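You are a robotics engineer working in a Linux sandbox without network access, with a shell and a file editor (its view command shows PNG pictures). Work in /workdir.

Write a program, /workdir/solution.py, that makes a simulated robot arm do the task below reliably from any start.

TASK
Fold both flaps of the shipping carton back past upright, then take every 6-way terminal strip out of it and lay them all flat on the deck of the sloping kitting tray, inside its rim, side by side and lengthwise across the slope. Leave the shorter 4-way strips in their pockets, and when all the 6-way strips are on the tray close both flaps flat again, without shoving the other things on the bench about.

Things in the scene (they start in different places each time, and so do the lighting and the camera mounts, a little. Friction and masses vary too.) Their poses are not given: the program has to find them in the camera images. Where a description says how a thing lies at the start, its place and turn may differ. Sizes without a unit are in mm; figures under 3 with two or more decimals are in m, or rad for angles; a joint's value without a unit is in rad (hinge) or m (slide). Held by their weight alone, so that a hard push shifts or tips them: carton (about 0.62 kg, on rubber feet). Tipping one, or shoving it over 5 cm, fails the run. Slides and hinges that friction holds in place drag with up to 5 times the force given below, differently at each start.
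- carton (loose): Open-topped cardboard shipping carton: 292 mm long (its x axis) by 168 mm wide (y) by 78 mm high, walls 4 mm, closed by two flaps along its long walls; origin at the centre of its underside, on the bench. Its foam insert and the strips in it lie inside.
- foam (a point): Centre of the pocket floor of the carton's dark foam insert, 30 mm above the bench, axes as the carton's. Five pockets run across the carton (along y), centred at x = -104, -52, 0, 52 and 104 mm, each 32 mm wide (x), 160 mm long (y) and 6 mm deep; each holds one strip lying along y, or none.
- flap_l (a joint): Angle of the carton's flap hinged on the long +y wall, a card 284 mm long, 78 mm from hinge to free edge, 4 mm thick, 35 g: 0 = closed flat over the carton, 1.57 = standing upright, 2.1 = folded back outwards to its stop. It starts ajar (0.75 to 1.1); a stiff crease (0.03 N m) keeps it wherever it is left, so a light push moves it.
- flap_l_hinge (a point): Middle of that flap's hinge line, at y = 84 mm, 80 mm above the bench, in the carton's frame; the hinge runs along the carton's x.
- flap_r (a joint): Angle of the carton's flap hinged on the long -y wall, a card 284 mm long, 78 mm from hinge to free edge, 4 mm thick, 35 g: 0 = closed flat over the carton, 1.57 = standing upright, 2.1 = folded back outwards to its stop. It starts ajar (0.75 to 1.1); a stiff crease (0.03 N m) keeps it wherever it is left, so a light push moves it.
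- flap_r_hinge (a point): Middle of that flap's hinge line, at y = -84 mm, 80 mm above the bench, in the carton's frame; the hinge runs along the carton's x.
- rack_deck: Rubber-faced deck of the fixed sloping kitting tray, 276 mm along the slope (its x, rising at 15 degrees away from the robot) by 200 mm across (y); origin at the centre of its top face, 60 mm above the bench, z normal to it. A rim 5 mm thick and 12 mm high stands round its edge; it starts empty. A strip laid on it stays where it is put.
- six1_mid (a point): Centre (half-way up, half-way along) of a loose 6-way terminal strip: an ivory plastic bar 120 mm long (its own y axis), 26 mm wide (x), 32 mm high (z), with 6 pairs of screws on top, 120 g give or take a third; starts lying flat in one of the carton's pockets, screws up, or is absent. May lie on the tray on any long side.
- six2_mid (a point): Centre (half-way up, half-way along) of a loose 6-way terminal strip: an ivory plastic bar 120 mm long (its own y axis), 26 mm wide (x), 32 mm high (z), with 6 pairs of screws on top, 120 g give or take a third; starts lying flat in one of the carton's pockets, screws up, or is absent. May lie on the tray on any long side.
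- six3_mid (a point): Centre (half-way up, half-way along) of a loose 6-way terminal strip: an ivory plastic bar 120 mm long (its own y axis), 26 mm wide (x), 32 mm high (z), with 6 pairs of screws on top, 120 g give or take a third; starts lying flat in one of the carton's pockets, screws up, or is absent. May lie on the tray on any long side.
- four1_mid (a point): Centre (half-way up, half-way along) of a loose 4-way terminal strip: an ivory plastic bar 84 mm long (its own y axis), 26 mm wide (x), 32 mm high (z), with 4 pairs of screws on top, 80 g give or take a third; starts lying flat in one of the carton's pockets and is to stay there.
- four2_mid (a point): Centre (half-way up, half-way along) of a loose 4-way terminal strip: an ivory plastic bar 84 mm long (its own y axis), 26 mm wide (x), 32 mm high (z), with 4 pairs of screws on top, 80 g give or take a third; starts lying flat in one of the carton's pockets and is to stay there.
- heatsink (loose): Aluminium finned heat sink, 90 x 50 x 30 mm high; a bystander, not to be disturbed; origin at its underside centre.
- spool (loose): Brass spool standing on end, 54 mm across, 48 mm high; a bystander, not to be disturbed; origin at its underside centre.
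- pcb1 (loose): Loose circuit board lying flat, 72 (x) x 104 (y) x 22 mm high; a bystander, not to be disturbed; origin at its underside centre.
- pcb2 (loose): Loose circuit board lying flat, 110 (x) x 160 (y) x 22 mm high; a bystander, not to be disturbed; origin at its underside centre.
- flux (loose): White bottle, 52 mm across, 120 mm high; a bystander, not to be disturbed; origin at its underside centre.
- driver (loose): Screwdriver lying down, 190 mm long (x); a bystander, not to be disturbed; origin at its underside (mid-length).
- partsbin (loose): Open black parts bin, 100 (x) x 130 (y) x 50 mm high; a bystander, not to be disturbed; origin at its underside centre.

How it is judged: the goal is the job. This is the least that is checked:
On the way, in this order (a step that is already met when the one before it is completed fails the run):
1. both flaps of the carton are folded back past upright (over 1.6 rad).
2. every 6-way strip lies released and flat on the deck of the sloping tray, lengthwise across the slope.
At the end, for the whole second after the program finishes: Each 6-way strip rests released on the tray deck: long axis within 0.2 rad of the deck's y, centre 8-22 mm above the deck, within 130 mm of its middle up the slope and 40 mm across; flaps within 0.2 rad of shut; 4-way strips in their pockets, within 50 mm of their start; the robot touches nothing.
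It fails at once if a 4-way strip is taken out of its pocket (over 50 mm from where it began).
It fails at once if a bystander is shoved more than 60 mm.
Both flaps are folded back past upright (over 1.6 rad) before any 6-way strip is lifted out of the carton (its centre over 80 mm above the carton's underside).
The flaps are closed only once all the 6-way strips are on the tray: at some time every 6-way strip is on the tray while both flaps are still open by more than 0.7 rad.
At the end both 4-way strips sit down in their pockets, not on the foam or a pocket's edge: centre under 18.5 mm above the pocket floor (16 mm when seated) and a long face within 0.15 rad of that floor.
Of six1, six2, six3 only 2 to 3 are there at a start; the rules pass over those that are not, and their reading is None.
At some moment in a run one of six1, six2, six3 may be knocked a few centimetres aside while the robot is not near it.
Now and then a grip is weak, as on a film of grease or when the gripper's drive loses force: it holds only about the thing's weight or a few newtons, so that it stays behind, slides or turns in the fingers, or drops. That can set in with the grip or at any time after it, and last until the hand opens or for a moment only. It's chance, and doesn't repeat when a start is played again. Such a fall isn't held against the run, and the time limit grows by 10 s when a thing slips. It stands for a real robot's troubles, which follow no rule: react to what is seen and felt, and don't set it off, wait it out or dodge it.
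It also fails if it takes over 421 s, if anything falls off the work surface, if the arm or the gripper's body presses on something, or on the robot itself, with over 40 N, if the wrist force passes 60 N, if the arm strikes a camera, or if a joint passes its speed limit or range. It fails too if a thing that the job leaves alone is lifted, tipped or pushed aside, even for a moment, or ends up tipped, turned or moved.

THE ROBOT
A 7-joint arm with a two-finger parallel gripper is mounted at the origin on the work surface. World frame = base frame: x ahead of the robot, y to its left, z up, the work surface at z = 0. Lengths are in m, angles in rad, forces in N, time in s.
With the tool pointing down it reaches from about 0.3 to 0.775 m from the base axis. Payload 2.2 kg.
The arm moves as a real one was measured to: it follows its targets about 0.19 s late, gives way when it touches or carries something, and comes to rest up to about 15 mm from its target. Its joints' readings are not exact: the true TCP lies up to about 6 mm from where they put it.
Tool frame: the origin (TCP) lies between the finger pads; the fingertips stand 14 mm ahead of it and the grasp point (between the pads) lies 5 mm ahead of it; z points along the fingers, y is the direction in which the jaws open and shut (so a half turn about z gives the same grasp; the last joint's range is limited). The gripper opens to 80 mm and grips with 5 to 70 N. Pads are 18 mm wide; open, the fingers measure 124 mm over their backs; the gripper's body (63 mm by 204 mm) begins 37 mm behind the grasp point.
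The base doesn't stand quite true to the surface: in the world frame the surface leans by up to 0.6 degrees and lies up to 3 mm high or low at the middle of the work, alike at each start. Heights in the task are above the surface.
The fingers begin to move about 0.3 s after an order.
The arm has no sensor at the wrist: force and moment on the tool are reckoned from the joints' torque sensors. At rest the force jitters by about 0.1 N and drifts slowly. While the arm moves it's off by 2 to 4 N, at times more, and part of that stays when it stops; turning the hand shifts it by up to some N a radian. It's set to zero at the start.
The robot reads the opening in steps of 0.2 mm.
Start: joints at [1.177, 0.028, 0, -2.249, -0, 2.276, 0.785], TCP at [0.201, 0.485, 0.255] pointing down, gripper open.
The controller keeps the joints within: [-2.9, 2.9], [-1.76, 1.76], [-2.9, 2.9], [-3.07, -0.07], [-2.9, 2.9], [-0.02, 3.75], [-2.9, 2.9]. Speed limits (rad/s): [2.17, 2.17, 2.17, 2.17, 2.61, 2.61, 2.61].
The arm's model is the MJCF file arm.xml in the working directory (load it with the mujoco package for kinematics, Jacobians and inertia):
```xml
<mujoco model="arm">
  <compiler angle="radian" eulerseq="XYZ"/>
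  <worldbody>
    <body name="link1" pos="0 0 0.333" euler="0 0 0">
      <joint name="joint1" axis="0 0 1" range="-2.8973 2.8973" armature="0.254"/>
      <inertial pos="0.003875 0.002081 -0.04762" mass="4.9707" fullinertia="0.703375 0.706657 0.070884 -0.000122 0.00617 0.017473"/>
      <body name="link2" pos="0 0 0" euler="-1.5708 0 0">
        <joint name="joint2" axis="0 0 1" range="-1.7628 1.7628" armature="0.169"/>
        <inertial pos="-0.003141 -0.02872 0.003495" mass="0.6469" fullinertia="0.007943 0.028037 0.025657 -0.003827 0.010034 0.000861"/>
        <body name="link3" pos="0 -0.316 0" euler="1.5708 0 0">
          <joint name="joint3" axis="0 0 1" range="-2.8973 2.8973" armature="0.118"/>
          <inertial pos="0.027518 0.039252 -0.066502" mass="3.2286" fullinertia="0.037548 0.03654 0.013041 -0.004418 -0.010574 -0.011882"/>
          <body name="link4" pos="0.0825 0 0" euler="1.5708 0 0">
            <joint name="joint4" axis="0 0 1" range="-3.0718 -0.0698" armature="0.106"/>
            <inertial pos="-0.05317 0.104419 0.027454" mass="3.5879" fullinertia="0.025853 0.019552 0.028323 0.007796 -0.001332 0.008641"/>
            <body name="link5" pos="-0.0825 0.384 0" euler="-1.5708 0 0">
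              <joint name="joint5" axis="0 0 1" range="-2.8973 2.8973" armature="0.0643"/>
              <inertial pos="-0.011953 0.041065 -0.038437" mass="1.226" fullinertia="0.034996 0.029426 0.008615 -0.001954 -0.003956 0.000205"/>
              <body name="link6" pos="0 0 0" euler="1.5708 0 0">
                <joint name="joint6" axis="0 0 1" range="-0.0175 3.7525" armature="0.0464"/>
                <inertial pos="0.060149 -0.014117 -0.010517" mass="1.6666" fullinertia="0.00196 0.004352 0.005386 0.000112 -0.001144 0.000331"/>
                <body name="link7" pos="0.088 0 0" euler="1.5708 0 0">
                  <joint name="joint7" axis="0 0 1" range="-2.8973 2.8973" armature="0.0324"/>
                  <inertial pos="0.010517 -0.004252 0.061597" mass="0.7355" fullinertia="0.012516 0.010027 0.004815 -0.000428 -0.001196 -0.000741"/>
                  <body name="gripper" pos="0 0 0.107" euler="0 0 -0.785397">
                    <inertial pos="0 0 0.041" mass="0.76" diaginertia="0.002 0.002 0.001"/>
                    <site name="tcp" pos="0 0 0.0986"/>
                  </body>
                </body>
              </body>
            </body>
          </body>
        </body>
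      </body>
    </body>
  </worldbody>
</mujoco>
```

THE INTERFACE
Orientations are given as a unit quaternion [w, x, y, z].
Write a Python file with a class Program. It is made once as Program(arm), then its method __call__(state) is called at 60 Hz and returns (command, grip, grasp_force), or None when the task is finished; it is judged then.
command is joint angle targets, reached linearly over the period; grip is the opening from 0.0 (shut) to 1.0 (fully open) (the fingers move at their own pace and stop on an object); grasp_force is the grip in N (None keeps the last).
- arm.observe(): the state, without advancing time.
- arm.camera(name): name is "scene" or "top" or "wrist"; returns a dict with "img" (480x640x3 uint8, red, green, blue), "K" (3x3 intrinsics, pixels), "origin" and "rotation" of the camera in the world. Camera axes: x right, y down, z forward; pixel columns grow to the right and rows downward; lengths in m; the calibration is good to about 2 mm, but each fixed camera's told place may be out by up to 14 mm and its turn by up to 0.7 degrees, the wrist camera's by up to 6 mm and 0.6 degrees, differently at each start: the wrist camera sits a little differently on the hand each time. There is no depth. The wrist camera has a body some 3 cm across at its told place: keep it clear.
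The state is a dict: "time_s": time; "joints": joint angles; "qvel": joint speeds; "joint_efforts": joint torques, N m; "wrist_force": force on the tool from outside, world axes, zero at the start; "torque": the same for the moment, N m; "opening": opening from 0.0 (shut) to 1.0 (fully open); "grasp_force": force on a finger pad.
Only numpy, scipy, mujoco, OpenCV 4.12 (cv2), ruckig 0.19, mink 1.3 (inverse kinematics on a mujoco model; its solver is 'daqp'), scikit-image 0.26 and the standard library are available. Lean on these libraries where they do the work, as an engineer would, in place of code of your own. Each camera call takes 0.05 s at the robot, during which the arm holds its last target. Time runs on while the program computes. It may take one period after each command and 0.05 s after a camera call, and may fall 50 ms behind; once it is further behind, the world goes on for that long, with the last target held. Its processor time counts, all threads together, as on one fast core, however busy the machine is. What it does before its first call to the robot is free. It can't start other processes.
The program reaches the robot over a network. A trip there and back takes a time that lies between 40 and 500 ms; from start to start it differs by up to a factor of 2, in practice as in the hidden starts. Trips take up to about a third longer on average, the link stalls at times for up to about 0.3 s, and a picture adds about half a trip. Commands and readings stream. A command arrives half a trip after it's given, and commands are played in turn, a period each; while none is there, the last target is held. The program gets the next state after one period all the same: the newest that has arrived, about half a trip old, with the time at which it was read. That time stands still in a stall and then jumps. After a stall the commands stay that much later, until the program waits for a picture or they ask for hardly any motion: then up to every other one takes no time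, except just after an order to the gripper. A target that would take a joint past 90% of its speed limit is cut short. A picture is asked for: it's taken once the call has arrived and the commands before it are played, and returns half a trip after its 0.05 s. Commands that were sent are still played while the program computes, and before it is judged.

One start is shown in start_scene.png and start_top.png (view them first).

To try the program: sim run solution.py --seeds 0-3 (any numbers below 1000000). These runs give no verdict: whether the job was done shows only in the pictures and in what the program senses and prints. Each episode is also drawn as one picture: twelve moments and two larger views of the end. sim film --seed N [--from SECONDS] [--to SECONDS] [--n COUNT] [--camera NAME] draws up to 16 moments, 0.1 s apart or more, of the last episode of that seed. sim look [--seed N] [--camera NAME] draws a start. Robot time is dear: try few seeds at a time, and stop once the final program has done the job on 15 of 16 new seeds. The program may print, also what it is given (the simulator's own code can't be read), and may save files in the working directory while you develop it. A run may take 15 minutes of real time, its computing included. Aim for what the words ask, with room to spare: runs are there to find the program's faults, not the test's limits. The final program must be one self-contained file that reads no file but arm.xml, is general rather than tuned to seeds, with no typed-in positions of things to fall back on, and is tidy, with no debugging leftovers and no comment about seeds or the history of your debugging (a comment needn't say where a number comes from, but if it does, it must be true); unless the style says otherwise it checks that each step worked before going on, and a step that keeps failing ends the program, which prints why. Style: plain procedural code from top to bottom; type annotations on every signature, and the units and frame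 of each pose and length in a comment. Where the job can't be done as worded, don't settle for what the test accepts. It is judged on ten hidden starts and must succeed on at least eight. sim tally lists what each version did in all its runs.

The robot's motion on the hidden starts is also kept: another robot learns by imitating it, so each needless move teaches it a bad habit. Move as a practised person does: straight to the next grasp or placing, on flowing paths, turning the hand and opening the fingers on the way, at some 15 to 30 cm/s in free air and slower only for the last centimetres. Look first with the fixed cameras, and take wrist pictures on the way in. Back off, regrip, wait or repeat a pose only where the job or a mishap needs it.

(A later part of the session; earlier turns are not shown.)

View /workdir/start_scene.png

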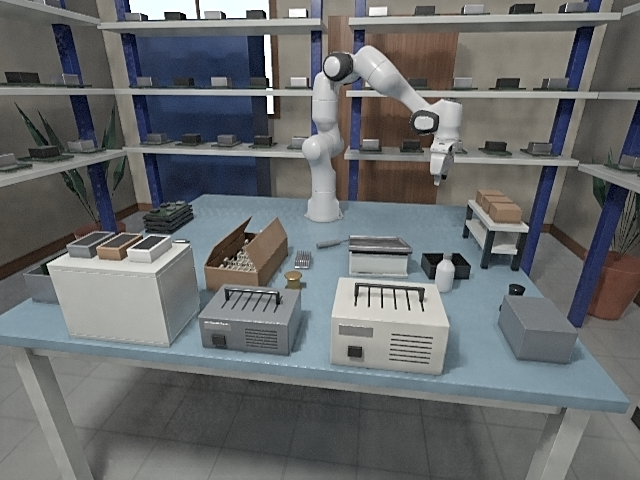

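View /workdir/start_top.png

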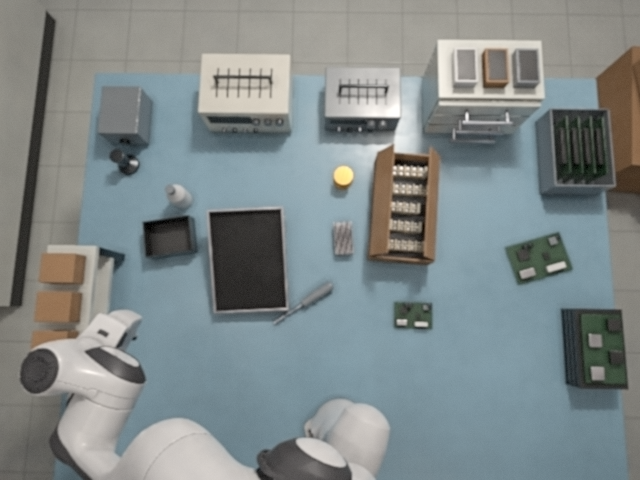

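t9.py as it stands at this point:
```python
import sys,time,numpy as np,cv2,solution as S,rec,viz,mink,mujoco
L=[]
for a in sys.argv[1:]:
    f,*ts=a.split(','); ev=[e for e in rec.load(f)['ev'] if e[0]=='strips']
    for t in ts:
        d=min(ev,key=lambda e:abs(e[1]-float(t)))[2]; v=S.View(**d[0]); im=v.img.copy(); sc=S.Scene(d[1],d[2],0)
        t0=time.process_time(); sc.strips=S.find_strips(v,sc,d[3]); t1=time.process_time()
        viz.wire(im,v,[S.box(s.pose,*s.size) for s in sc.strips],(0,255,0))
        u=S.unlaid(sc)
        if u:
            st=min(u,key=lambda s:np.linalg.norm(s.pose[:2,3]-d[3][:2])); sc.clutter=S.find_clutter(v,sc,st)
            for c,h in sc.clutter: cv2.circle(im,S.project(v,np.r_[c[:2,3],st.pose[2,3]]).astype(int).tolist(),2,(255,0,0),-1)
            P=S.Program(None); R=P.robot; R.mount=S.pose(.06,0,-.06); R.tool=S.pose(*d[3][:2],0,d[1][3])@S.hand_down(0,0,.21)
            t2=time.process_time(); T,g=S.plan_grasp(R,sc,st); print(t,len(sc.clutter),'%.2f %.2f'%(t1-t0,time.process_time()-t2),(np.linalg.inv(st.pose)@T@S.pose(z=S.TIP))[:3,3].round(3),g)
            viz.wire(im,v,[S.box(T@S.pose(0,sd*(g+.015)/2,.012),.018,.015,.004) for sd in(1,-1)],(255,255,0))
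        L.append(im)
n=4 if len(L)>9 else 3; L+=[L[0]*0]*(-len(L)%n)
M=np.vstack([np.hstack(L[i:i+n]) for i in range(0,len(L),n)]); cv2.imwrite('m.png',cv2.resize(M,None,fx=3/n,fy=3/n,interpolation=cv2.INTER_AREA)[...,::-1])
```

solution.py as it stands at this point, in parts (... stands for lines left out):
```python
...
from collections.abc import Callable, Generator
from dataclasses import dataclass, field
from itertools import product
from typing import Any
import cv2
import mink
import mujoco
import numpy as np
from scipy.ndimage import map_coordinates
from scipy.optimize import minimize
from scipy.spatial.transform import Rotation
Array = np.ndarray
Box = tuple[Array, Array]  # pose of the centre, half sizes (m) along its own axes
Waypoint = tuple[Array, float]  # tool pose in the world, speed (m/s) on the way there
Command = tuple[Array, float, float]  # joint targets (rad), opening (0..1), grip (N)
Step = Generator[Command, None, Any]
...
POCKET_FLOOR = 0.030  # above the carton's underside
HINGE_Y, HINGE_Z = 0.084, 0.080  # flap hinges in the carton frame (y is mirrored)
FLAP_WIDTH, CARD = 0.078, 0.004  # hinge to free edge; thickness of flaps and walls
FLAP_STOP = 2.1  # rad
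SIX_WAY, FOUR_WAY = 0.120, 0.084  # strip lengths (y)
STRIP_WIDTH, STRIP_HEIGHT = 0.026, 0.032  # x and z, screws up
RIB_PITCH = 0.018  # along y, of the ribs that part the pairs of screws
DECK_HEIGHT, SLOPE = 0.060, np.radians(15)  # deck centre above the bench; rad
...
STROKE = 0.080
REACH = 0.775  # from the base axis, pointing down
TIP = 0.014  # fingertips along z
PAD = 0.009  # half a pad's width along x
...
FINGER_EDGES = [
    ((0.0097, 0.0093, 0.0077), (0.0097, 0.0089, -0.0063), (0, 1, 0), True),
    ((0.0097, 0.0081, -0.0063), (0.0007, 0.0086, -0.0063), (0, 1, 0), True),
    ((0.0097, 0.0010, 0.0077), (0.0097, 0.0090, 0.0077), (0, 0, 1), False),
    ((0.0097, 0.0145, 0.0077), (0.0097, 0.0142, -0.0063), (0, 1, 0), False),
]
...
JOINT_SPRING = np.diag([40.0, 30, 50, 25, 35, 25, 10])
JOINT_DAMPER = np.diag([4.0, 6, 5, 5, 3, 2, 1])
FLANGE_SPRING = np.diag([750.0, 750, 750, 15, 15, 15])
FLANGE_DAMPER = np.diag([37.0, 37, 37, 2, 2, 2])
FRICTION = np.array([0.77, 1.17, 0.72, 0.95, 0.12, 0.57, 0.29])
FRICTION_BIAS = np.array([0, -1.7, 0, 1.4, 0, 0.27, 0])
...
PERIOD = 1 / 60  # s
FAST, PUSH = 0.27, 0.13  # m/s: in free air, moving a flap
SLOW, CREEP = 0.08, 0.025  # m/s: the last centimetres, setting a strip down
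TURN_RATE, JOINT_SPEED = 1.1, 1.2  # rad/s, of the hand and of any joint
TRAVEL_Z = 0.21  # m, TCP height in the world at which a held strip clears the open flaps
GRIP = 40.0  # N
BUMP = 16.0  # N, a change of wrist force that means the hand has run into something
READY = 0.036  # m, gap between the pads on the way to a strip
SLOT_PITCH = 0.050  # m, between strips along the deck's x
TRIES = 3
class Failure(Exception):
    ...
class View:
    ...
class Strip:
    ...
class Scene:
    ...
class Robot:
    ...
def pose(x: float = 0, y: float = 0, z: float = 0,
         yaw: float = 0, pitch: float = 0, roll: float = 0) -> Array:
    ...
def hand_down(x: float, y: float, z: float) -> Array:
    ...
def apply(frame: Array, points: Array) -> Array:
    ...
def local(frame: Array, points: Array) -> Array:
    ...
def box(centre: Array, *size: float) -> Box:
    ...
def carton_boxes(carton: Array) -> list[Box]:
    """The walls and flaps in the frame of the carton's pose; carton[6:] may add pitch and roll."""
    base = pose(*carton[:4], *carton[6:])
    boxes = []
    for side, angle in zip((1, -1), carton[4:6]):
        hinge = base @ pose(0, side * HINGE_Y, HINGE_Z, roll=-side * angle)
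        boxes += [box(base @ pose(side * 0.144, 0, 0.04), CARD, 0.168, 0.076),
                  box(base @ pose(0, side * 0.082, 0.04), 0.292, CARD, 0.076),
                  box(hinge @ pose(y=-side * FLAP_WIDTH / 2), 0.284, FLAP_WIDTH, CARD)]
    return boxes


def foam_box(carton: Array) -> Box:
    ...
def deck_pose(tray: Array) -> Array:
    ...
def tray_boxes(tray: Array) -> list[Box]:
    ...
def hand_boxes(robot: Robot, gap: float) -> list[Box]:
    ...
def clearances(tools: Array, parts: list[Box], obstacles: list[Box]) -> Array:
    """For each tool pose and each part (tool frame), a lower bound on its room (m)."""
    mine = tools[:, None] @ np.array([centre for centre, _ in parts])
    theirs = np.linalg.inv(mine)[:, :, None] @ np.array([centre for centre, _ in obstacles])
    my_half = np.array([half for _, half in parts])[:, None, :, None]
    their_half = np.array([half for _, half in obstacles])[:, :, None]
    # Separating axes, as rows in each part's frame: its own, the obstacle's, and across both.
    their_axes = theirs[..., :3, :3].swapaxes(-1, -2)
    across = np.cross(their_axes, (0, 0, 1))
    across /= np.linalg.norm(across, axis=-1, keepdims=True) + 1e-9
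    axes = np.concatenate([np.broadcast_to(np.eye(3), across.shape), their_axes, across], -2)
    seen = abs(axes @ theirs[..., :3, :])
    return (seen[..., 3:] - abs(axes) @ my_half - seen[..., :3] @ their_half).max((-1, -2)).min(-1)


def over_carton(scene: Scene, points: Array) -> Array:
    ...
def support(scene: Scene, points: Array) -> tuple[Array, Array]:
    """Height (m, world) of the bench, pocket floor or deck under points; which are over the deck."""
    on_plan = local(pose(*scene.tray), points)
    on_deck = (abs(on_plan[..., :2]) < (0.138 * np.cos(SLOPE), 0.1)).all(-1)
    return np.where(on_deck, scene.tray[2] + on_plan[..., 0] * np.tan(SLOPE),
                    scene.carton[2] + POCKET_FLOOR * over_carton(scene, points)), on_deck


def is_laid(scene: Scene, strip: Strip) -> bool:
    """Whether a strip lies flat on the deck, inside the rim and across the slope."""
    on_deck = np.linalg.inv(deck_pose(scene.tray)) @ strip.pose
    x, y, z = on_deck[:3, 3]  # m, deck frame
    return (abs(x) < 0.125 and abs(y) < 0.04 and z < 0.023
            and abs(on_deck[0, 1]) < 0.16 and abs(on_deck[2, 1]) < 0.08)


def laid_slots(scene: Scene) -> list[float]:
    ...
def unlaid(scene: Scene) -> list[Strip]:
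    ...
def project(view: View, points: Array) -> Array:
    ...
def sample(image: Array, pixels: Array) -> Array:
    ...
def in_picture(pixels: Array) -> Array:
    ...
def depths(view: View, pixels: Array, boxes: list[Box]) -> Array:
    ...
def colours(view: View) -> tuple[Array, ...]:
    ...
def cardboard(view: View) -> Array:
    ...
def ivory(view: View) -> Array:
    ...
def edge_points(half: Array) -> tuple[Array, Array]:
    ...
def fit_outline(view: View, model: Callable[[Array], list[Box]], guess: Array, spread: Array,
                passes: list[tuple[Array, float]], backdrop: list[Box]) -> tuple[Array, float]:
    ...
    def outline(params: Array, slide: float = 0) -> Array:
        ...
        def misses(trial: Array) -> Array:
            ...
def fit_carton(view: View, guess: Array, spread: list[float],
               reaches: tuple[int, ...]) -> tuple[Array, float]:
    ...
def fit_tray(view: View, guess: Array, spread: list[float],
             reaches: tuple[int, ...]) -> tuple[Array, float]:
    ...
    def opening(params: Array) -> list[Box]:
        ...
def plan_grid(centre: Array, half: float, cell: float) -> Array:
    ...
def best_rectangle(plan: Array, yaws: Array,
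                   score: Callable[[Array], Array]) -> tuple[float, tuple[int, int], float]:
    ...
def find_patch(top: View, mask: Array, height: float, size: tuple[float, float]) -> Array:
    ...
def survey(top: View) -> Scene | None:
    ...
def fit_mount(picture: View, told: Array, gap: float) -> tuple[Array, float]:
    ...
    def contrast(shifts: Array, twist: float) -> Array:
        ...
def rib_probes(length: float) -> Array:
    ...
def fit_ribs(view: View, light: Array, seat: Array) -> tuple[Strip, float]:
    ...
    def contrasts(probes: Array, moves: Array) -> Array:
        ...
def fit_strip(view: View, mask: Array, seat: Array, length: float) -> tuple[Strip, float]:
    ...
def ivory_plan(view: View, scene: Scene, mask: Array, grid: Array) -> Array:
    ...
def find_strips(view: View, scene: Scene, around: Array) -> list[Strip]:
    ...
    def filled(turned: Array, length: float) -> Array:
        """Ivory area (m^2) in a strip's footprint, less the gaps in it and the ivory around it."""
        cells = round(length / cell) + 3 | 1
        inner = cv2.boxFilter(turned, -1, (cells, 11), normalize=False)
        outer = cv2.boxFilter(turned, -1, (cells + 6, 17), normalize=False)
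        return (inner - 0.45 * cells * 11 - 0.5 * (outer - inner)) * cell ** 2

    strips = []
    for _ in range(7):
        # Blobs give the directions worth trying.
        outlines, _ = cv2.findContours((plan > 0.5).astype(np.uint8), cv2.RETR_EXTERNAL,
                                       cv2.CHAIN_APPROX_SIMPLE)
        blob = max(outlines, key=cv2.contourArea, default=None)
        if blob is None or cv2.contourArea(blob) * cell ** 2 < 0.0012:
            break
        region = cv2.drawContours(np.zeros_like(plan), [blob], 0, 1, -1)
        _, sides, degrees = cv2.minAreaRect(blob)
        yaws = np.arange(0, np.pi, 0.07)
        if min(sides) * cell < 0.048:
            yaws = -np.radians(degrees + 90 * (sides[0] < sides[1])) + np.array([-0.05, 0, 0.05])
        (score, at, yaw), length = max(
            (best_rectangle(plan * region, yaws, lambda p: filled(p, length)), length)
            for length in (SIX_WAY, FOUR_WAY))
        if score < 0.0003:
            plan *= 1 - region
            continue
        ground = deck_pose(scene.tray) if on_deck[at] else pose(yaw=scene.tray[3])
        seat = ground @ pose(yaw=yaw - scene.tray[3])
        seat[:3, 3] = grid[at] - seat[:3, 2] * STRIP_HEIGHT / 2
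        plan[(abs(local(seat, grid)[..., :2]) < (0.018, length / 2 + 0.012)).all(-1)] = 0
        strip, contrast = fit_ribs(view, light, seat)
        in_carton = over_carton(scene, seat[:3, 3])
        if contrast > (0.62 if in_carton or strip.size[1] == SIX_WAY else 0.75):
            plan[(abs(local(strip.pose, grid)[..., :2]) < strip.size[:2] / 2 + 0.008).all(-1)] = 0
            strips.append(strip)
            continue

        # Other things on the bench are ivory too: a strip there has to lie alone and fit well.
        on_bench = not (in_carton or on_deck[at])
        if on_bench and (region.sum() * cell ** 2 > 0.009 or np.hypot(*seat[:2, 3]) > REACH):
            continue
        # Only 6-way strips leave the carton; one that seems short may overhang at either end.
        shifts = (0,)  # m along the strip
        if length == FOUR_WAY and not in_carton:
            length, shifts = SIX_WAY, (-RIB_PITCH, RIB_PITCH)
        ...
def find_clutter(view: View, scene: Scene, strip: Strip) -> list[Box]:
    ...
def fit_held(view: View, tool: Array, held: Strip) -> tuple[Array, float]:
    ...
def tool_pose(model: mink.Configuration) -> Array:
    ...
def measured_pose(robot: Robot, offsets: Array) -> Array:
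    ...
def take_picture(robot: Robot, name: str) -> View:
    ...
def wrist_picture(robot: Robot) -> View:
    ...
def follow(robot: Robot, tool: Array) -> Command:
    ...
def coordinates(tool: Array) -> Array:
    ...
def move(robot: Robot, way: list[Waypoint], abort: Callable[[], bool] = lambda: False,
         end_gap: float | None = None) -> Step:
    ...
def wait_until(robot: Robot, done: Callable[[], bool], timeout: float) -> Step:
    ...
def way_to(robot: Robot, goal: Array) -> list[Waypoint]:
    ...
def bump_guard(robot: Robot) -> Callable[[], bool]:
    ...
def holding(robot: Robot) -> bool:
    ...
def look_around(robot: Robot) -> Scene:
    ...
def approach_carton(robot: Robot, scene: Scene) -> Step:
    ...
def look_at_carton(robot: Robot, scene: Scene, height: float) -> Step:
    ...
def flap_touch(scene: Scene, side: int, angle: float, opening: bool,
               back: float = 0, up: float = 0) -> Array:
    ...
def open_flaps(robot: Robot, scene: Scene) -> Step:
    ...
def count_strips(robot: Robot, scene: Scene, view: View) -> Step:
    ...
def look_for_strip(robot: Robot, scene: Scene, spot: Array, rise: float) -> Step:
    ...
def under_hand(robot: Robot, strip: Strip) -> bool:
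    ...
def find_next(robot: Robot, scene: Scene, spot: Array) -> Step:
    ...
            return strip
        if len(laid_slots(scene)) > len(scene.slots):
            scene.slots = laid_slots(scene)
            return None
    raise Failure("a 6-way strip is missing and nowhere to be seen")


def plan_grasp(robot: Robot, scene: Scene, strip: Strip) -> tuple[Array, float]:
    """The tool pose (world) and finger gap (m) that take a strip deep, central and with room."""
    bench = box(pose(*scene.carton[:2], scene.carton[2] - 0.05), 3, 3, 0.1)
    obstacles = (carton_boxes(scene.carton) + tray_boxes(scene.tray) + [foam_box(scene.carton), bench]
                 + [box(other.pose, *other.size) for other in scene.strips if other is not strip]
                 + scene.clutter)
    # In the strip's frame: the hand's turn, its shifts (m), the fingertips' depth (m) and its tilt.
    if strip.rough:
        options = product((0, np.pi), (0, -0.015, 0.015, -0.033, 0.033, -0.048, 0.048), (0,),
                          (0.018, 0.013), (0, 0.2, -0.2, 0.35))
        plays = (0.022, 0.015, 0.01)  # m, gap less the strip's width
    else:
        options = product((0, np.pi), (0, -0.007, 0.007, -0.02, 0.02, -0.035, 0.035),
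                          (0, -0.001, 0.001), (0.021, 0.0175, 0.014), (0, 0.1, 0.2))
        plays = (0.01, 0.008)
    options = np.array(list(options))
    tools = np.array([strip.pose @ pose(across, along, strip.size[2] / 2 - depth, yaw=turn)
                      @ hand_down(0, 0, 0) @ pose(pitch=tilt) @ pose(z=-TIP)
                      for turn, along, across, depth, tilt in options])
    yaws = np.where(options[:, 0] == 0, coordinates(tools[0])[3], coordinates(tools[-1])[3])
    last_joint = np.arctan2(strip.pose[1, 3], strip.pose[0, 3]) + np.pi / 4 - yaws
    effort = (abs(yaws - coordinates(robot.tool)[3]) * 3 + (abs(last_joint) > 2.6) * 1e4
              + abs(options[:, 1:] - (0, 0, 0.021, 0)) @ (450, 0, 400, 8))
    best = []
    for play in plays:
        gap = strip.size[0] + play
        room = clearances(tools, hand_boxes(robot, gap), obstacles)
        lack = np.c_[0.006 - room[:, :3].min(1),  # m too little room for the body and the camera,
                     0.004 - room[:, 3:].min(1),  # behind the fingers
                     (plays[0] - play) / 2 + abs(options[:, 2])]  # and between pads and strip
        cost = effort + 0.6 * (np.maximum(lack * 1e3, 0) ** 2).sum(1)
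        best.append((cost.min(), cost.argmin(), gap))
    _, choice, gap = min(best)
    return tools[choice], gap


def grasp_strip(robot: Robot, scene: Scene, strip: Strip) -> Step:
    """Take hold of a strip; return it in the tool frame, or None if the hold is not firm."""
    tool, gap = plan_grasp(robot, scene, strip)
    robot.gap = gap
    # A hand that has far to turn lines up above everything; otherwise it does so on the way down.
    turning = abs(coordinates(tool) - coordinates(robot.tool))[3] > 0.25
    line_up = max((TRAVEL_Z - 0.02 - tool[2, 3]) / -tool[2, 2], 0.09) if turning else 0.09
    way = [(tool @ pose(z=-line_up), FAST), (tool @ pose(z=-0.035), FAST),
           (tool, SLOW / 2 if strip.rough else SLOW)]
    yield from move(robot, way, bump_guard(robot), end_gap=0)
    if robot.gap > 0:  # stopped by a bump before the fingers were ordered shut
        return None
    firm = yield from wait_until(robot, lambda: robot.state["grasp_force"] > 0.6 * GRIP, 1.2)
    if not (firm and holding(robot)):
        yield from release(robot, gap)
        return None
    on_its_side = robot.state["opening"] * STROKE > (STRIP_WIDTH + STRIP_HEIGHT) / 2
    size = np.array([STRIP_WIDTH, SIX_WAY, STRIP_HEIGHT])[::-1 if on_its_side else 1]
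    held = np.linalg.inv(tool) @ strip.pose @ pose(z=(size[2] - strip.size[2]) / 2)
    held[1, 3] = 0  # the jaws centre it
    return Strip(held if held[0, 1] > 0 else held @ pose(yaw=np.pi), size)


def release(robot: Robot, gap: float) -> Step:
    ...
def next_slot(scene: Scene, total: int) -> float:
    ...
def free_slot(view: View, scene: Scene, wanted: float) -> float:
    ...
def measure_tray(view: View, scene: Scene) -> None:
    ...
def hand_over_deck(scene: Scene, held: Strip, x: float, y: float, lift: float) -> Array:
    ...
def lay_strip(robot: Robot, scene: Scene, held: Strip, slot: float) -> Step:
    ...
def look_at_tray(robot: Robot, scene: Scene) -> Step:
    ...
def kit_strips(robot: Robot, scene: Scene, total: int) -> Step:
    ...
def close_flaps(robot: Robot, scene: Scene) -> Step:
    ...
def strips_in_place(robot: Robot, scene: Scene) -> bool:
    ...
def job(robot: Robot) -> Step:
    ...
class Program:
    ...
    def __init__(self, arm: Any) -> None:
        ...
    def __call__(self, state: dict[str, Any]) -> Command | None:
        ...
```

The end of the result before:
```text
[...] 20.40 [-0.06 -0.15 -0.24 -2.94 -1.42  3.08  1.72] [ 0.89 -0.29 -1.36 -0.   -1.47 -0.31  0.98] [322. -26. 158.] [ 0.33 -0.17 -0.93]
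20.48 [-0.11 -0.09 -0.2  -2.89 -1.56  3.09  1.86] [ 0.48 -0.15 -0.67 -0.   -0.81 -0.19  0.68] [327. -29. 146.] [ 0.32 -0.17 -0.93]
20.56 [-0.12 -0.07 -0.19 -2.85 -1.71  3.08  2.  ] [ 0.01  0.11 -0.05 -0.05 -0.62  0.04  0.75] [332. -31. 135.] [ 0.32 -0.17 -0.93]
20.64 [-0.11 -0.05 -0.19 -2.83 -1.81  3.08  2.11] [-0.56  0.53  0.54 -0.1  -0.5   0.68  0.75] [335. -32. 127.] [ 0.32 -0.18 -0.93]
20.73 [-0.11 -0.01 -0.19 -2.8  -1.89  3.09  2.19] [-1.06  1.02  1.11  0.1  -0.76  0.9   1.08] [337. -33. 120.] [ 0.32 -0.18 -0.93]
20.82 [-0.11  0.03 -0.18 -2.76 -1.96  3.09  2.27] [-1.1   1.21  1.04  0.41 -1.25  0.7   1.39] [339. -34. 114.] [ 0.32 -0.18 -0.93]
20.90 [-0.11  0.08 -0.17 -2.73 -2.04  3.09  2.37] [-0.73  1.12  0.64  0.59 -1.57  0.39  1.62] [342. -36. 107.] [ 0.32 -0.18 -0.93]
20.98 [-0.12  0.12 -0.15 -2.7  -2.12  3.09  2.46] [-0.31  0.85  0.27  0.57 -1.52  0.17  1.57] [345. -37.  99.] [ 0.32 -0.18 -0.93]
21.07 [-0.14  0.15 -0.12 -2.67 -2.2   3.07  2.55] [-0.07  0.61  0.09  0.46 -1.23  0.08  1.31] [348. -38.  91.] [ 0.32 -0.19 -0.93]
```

```bash
cd /workdir && python - <<'E'
s=open('solution.py').read()
def rep(a,b):
    global s
    assert s.count(a)==1,a
    s=s.replace(a,b)
a=s.index("def plan_grasp"); b=s.index("    yield from move(robot, way, bump_guard(robot), end_gap=0)")
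s=s[:a]+'''def plan_grasp(robot: Robot, scene: Scene, strip: Strip) -> tuple[Array, float]:
    """The tool pose (world) and finger gap (m) that take a strip deep, central and with room."""
    bench = box(pose(*scene.carton[:2], scene.carton[2] - 0.05), 3, 3, 0.1)
    obstacles = [*carton_boxes(scene.carton), foam_box(scene.carton), *tray_boxes(scene.tray),
                 *(box(other.pose, *other.size) for other in scene.strips if other is not strip),
                 *scene.clutter, bench]
    # In the strip's frame: the hand's turn, its shifts along and across (m), the fingertips' depth
    # (m) and its tilt. A play (m) is the gap between the pads less the strip's width.
    if in_pocket(scene, strip):
        options = product((0, np.pi), (0, -0.007, 0.007, -0.02, 0.02, -0.035, 0.035),
                          (0, -0.001, 0.001), (0.021, 0.0175, 0.014), (0, 0.1, 0.2))
        plays = (0.01, 0.008)
    else:
        options = product((0, np.pi), (0, -0.015, 0.015, -0.033, 0.033, -0.05, 0.05), (0,),
                          (0.019, 0.013), (0, 0.2, -0.2, 0.35))
        plays = (0.022, 0.015, 0.01) if strip.rough else (0.012, 0.009, 0.006)
    options = np.array(list(options))
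    tools = np.array([strip.pose @ pose(across, along, strip.size[2] / 2 - depth, yaw=turn)
                      @ hand_down(0, 0, 0) @ pose(pitch=tilt) @ pose(z=-TIP)
                      for turn, along, across, depth, tilt in options])

    # The last joint has to stay in its range, and near the base a hand that points outwards would
    # stretch the wrist straight.
    x, y = strip.pose[:2, 3]
    yaws = np.where(options[:, 0] == 0, coordinates(tools[0])[3], coordinates(tools[-1])[3])
    last_joint = np.arctan2(y, x) + np.pi / 4 - yaws
    stretch = tools[:, :2, 2] @ (x, y) / np.hypot(x, y) - 1.4 * (np.hypot(x, y) - 0.3)  # rad
    effort = ((abs(last_joint) > 2.6) * 1e4 + np.maximum(stretch, 0) * 600
              + abs(yaws - coordinates(robot.tool)[3]) * 3
              + abs(options[:, 1:] - (0, 0, 0.021, 0)) @ (450, 0, 400, 8))
    best = []
    for play in plays:
        gap = strip.size[0] + play
        room = clearances(tools, hand_boxes(robot, gap), obstacles)
        lack = np.c_[0.006 - room[:, :3].min(1),  # m too little room for the body and the camera,
                     0.004 - room[:, 3:].min(1),  # behind the fingers
                     (plays[0] - play) / 2 + abs(options[:, 2])]  # and between pads and strip
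        cost = effort + 0.6 * (np.maximum(lack * 1e3, 0) ** 2).sum(1)
        best.append((cost.min(), cost.argmin(), gap))
    _, choice, gap = min(best)
    return tools[choice], gap


def grasp_strip(robot: Robot, scene: Scene, strip: Strip) -> Step:
    """Take hold of a strip; return it in the tool frame, or None if the hold is not firm."""
    tool, gap = plan_grasp(robot, scene, strip)
    robot.gap = gap
    # A hand that has far to turn lines up above everything; otherwise it does so on the way down.
    turning = abs(coordinates(tool) - coordinates(robot.tool))[3] > 0.25
    line_up = max((TRAVEL_Z - 0.02 - tool[2, 3]) / -tool[2, 2], 0.09) if turning else 0.09  # m
    way = [(tool @ pose(z=-line_up), FAST), (tool @ pose(z=-0.035), FAST),
           (tool, SLOW if in_pocket(scene, strip) else SLOW / 2)]
'''+s[b:]
rep('''def is_laid(''','''def in_pocket(scene: Scene, strip: Strip) -> bool:
    """Whether a strip lies screws up in the carton."""
    return not strip.rough and over_carton(scene, strip.pose[:3, 3])


def is_laid(''')
open('solution.py','w').write(s)
E
OMP_NUM_THREADS=1 python t9.py 27c54e,29.6,35.7,69.5,49.9 0b5988,19,44.3 61b709,18,26.7 5b142f,37.2;  awk 'length>100{print FNR": "$0}' solution.py
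```

View /workdir/m.png

```text
29.6 153 0.13 0.49 [ 0.    -0.    -0.003] 0.038
35.7 197 0.10 0.46 [-0.    -0.    -0.003] 0.038
69.5 252 0.10 0.58 [-0.    -0.    -0.003] 0.038
49.9 211 0.07 0.44 [ 0.    -0.    -0.003] 0.038
19 41 0.06 0.11 [-0.    -0.033  0.003] 0.048
44.3 157 0.11 0.35 [-0.    -0.033 -0.   ] 0.054
18 80 0.07 0.20 [-0.    -0.05  -0.003] 0.048
26.7 89 0.07 0.24 [ 0.     0.05  -0.003] 0.048
37.2 200 0.24 0.64 [ 0.    -0.033 -0.006] 0.054
219:     """Height (m, world) of the bench, pocket floor or deck under points; which are over the deck."""
423:     in_reach = (np.hypot(grid[..., 0], grid[..., 1]) < 0.85) & (abs(grid[..., 1]) < grid[..., 0] * 1.6)
444:     """The wrist camera's pose in the tool frame, from its told one and the fingers in its picture."""
470:     """Points (m, strip's top face) just inside and just outside its ribs, as [in/out, rib, point]."""
610:         strip, found = max((fit_strip(view, mask, seat @ pose(y=shift), length) for shift in shifts),
633:     """Roughly where a held strip now is (world pose), and how far (rad) it has turned in the fingers."""
676:     view.hand = [box(tool @ pose(0, side * middle, -0.012), 0.024, 0.032, 0.046) for side in (1, -1)]
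702:     target = np.clip(robot.plan.q + robot.lead - robot.offsets, *(model.jnt_range + (0.04, -0.04)).T)
767:     """Whether the fingers are kept apart by about a strip's width; notes where they last felt it."""
851:     """Push both flaps back from the inside, nearly to their stops; return a picture of the result."""
885:     """Look at a world point (m) from rise (m) above the usual height; return the nearest unlaid strip."""
887:     sideways = -local(pose(*scene.carton[:4]), spot)[1] if in_carton else 0.4 * rise  # m, to centre it
893:         carton, found = fit_carton(view, scene.carton, [0.004, 0.004, 0.001, 0.01, 0.05, 0.05], (12, 6))
915:     places = sorted([scene.carton[:3], middle, scene.tray[:3]], key=lambda p: np.linalg.norm(p - spot))
1014:     """The place (m, deck x) nearest to the wanted one that shows room for a strip and the fingers."""
```

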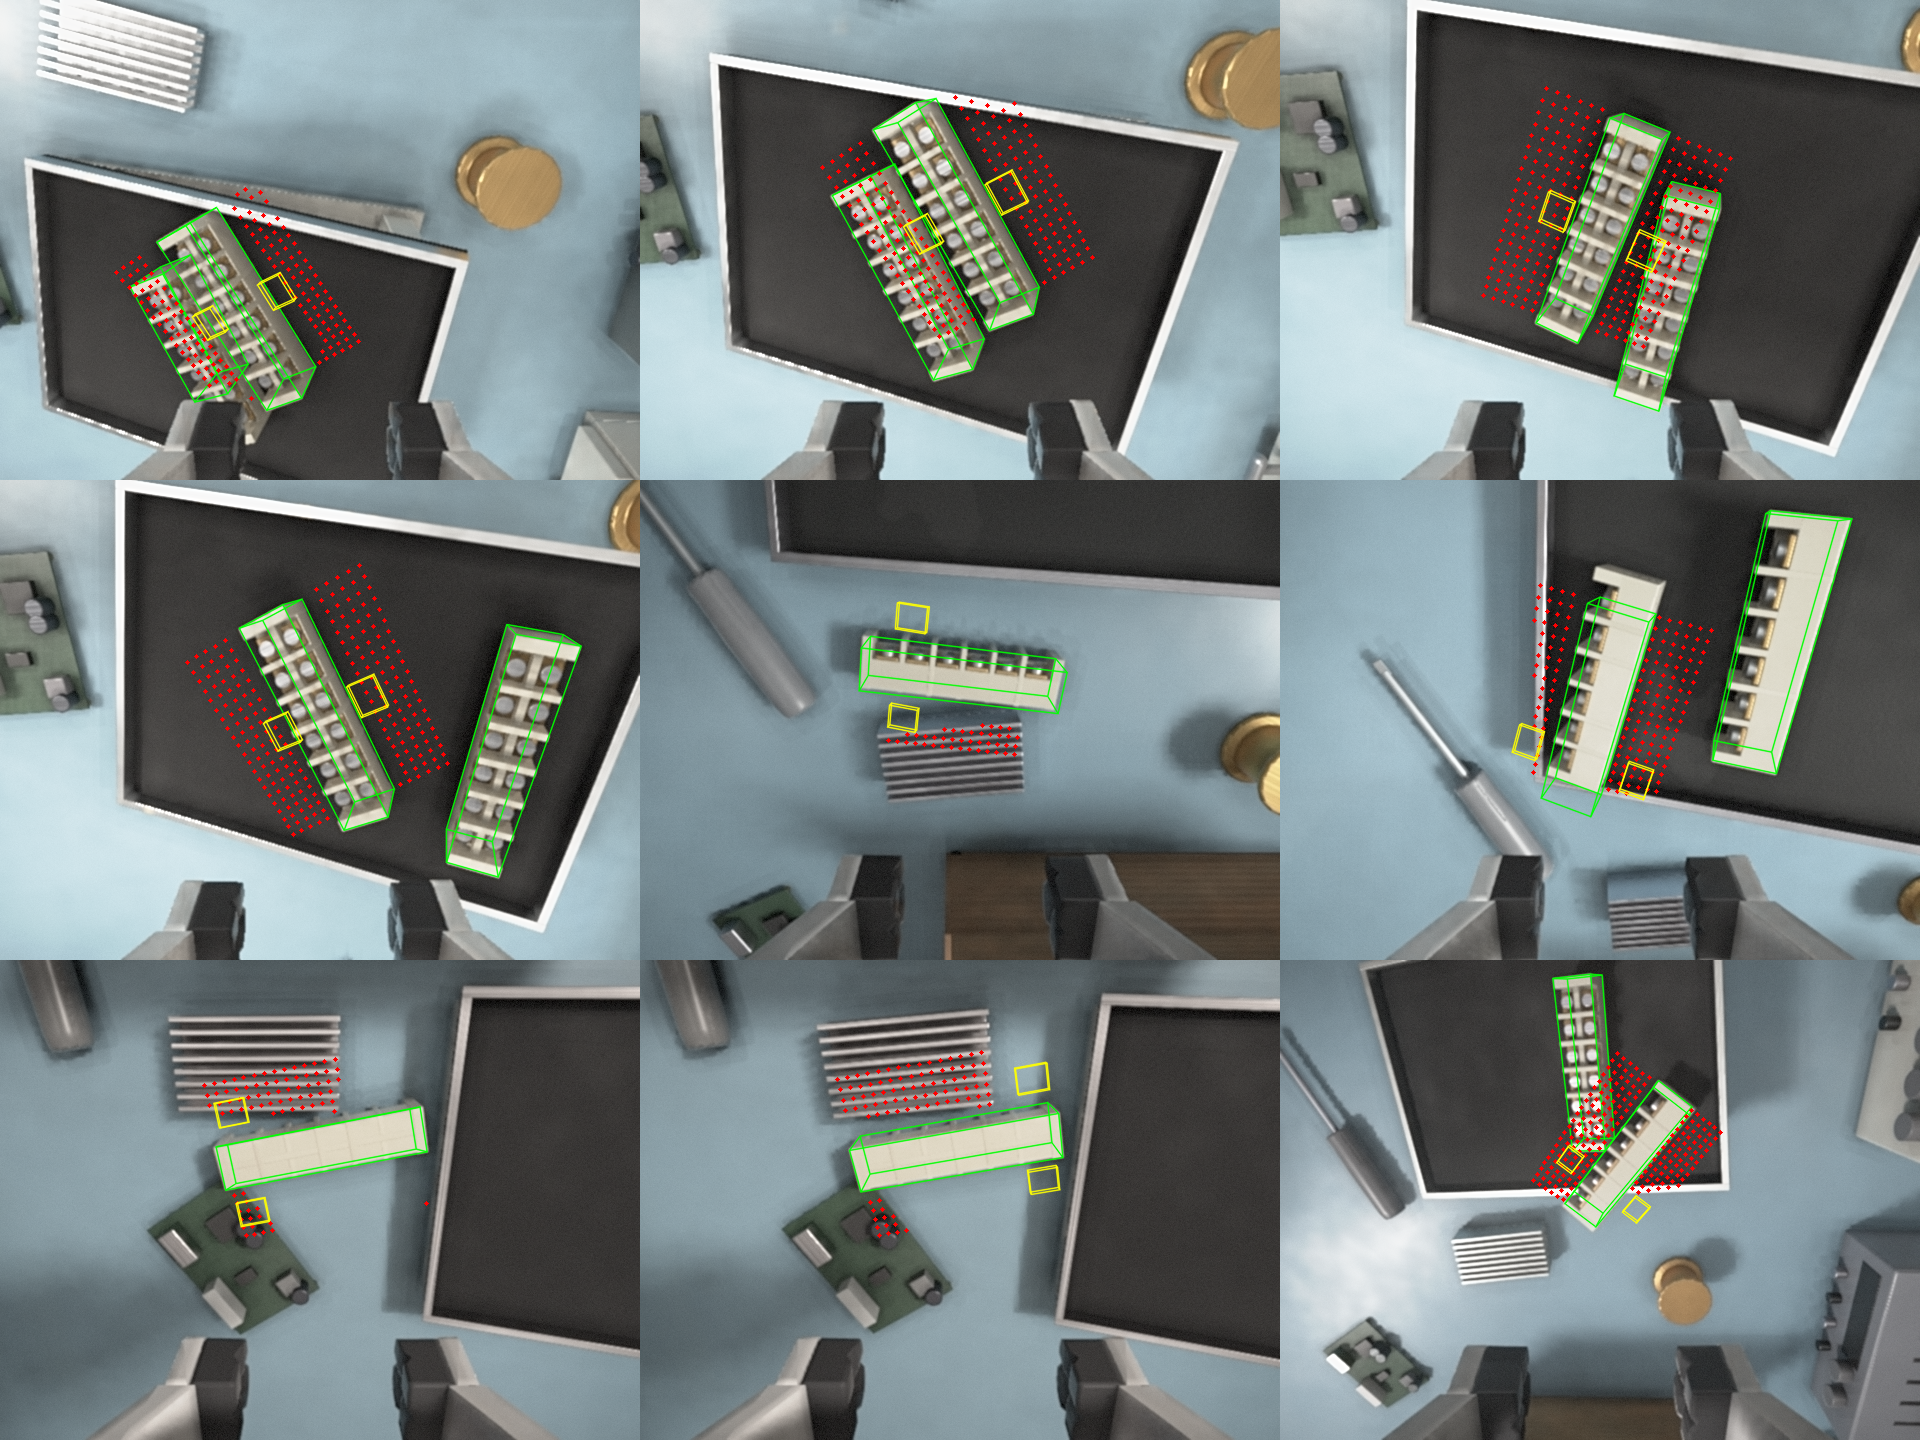

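```bash
cd /workdir && python - <<'E'
s=open('solution.py').read()
def rep(a,b):
    global s
    assert s.count(a)==1,a
    s=s.replace(a,b)
rep('''    across = np.cross(their_axes, (0, 0, 1))
    across /= np.linalg.norm(across, axis=-1, keepdims=True) + 1e-9
''','''    across = np.cross(their_axes, (0, 0, 1)) + (1e-9, 0, 0)  # never of zero length
    across /= np.linalg.norm(across, axis=-1, keepdims=True)
''')
rep("(-RIB_PITCH, RIB_PITCH)","(0, -RIB_PITCH, RIB_PITCH)")
rep('"""Height (m, world) of the bench, pocket floor or deck under points; which are over the deck."""','"""Height (m, world) of bench, pocket floor or deck under points; which are over the deck."""')
rep('''    in_reach = (np.hypot(grid[..., 0], grid[..., 1]) < 0.85) & (abs(grid[..., 1]) < grid[..., 0] * 1.6)
''','''    x, y = grid[..., 0], grid[..., 1]
    in_reach = (np.hypot(x, y) < 0.85) & (abs(y) < 1.6 * x)
''')
rep('''"""The wrist camera's pose in the tool frame, from its told one and the fingers in its picture."""''','''"""Correct the wrist camera's told pose (tool frame) by the fingers, seen a gap (m) apart."""''')
rep('''"""Points (m, strip's top face) just inside and just outside its ribs, as [in/out, rib, point]."""''','''"""Points (m, strip's top face) just inside and outside its ribs, as [in/out, rib, point]."""''')
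rep('''        strip, found = max((fit_strip(view, mask, seat @ pose(y=shift), length) for shift in shifts),
                           key=lambda fit: fit[1])
''','''        fits = [fit_strip(view, mask, seat @ pose(y=shift), length) for shift in shifts]
        strip, found = max(fits, key=lambda fit: fit[1])
''')
rep('''"""Roughly where a held strip now is (world pose), and how far (rad) it has turned in the fingers."""''','''"""Roughly where a held strip is (world pose), and how far (rad) it has turned in the grip."""''')
rep('''    view.hand = [box(tool @ pose(0, side * middle, -0.012), 0.024, 0.032, 0.046) for side in (1, -1)]
''','''    view.hand = [box(tool @ pose(0, y, -0.012), 0.024, 0.032, 0.046) for y in (middle, -middle)]
''')
rep('''    target = np.clip(robot.plan.q + robot.lead - robot.offsets, *(model.jnt_range + (0.04, -0.04)).T)
    return target, robot.gap / STROKE, GRIP
''','''    low, high = (model.jnt_range + (0.04, -0.04)).T
    return np.clip(robot.plan.q + robot.lead - robot.offsets, low, high), robot.gap / STROKE, GRIP
''')
rep('''"""Whether the fingers are kept apart by about a strip's width; notes where they last felt it."""''','''"""Whether the fingers are about a strip's width apart; also note where they last felt it."""''')
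rep('''"""Push both flaps back from the inside, nearly to their stops; return a picture of the result."""''','''"""Push both flaps back from inside, nearly to their stops; return a picture of the result."""''')
rep('''"""Look at a world point (m) from rise (m) above the usual height; return the nearest unlaid strip."""''','''"""Return the unlaid strip nearest a world point (m), seen from rise (m) higher than usual."""''')
rep('''    sideways = -local(pose(*scene.carton[:4]), spot)[1] if in_carton else 0.4 * rise  # m, to centre it
''','''    # The hand stands a little aside (m, along the carton's y) to centre the picture.
    sideways = -local(pose(*scene.carton[:4]), spot)[1] if in_carton else 0.4 * rise
''')
rep('''        carton, found = fit_carton(view, scene.carton, [0.004, 0.004, 0.001, 0.01, 0.05, 0.05], (12, 6))
''','''        carton, found = fit_carton(view, scene.carton,
                                   [0.004, 0.004, 0.001, 0.01, 0.05, 0.05], (12, 6))
''')
rep('''    places = sorted([scene.carton[:3], middle, scene.tray[:3]], key=lambda p: np.linalg.norm(p - spot))
''','''    places = [scene.carton[:3], middle, scene.tray[:3]]  # m, world
    places.sort(key=lambda place: np.linalg.norm(place - spot))
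''')
rep('''"""The place (m, deck x) nearest to the wanted one that shows room for a strip and the fingers."""''','''"""The place (m, deck x) nearest the wanted one that shows room for strip and fingers."""''')
rep('''"""The walls and flaps in the frame of the carton's pose; carton[6:] may add pitch and roll."""''','''"""The walls and flaps in the world (carton as in Scene; carton[6:] may add pitch and roll)."""''')
open('solution.py','w').write(s)
E
sed -i 's/sc.clutter=S.find_clutter(v,sc,st)/sc.clutter=S.find_clutter(v,sc,st) if S.support(sc,st.pose[:3,3])[0]==sc.carton[2] else []/' t9.py
OMP_NUM_THREADS=1 python t9.py 27c54e,29.6,35.7,69.5,8.5 0b5988,19,44.3 61b709,18,8.5 c9ad93,38;  awk 'length>100{print FNR": "$0}' solution.py
```

View /workdir/m.png

```text
29.6 0 0.11 0.03 [-0.    -0.05  -0.003] 0.038
35.7 0 0.09 0.03 [-0.    -0.    -0.003] 0.032
69.5 0 0.09 0.03 [-0.     0.033 -0.003] 0.034999999999999996
8.5 0 0.11 0.13 [ 0.     0.    -0.005] 0.036
19 41 0.07 0.12 [-0.    -0.033  0.003] 0.048
44.3 0 0.11 0.03 [ 0.  0. -0.] 0.054
18 80 0.07 0.25 [-0.    -0.05  -0.003] 0.048
8.5 0 0.13 0.10 [ 0.001 -0.    -0.005] 0.036
38 0 0.07 0.08 [0.001 0.    0.002] 0.034
```

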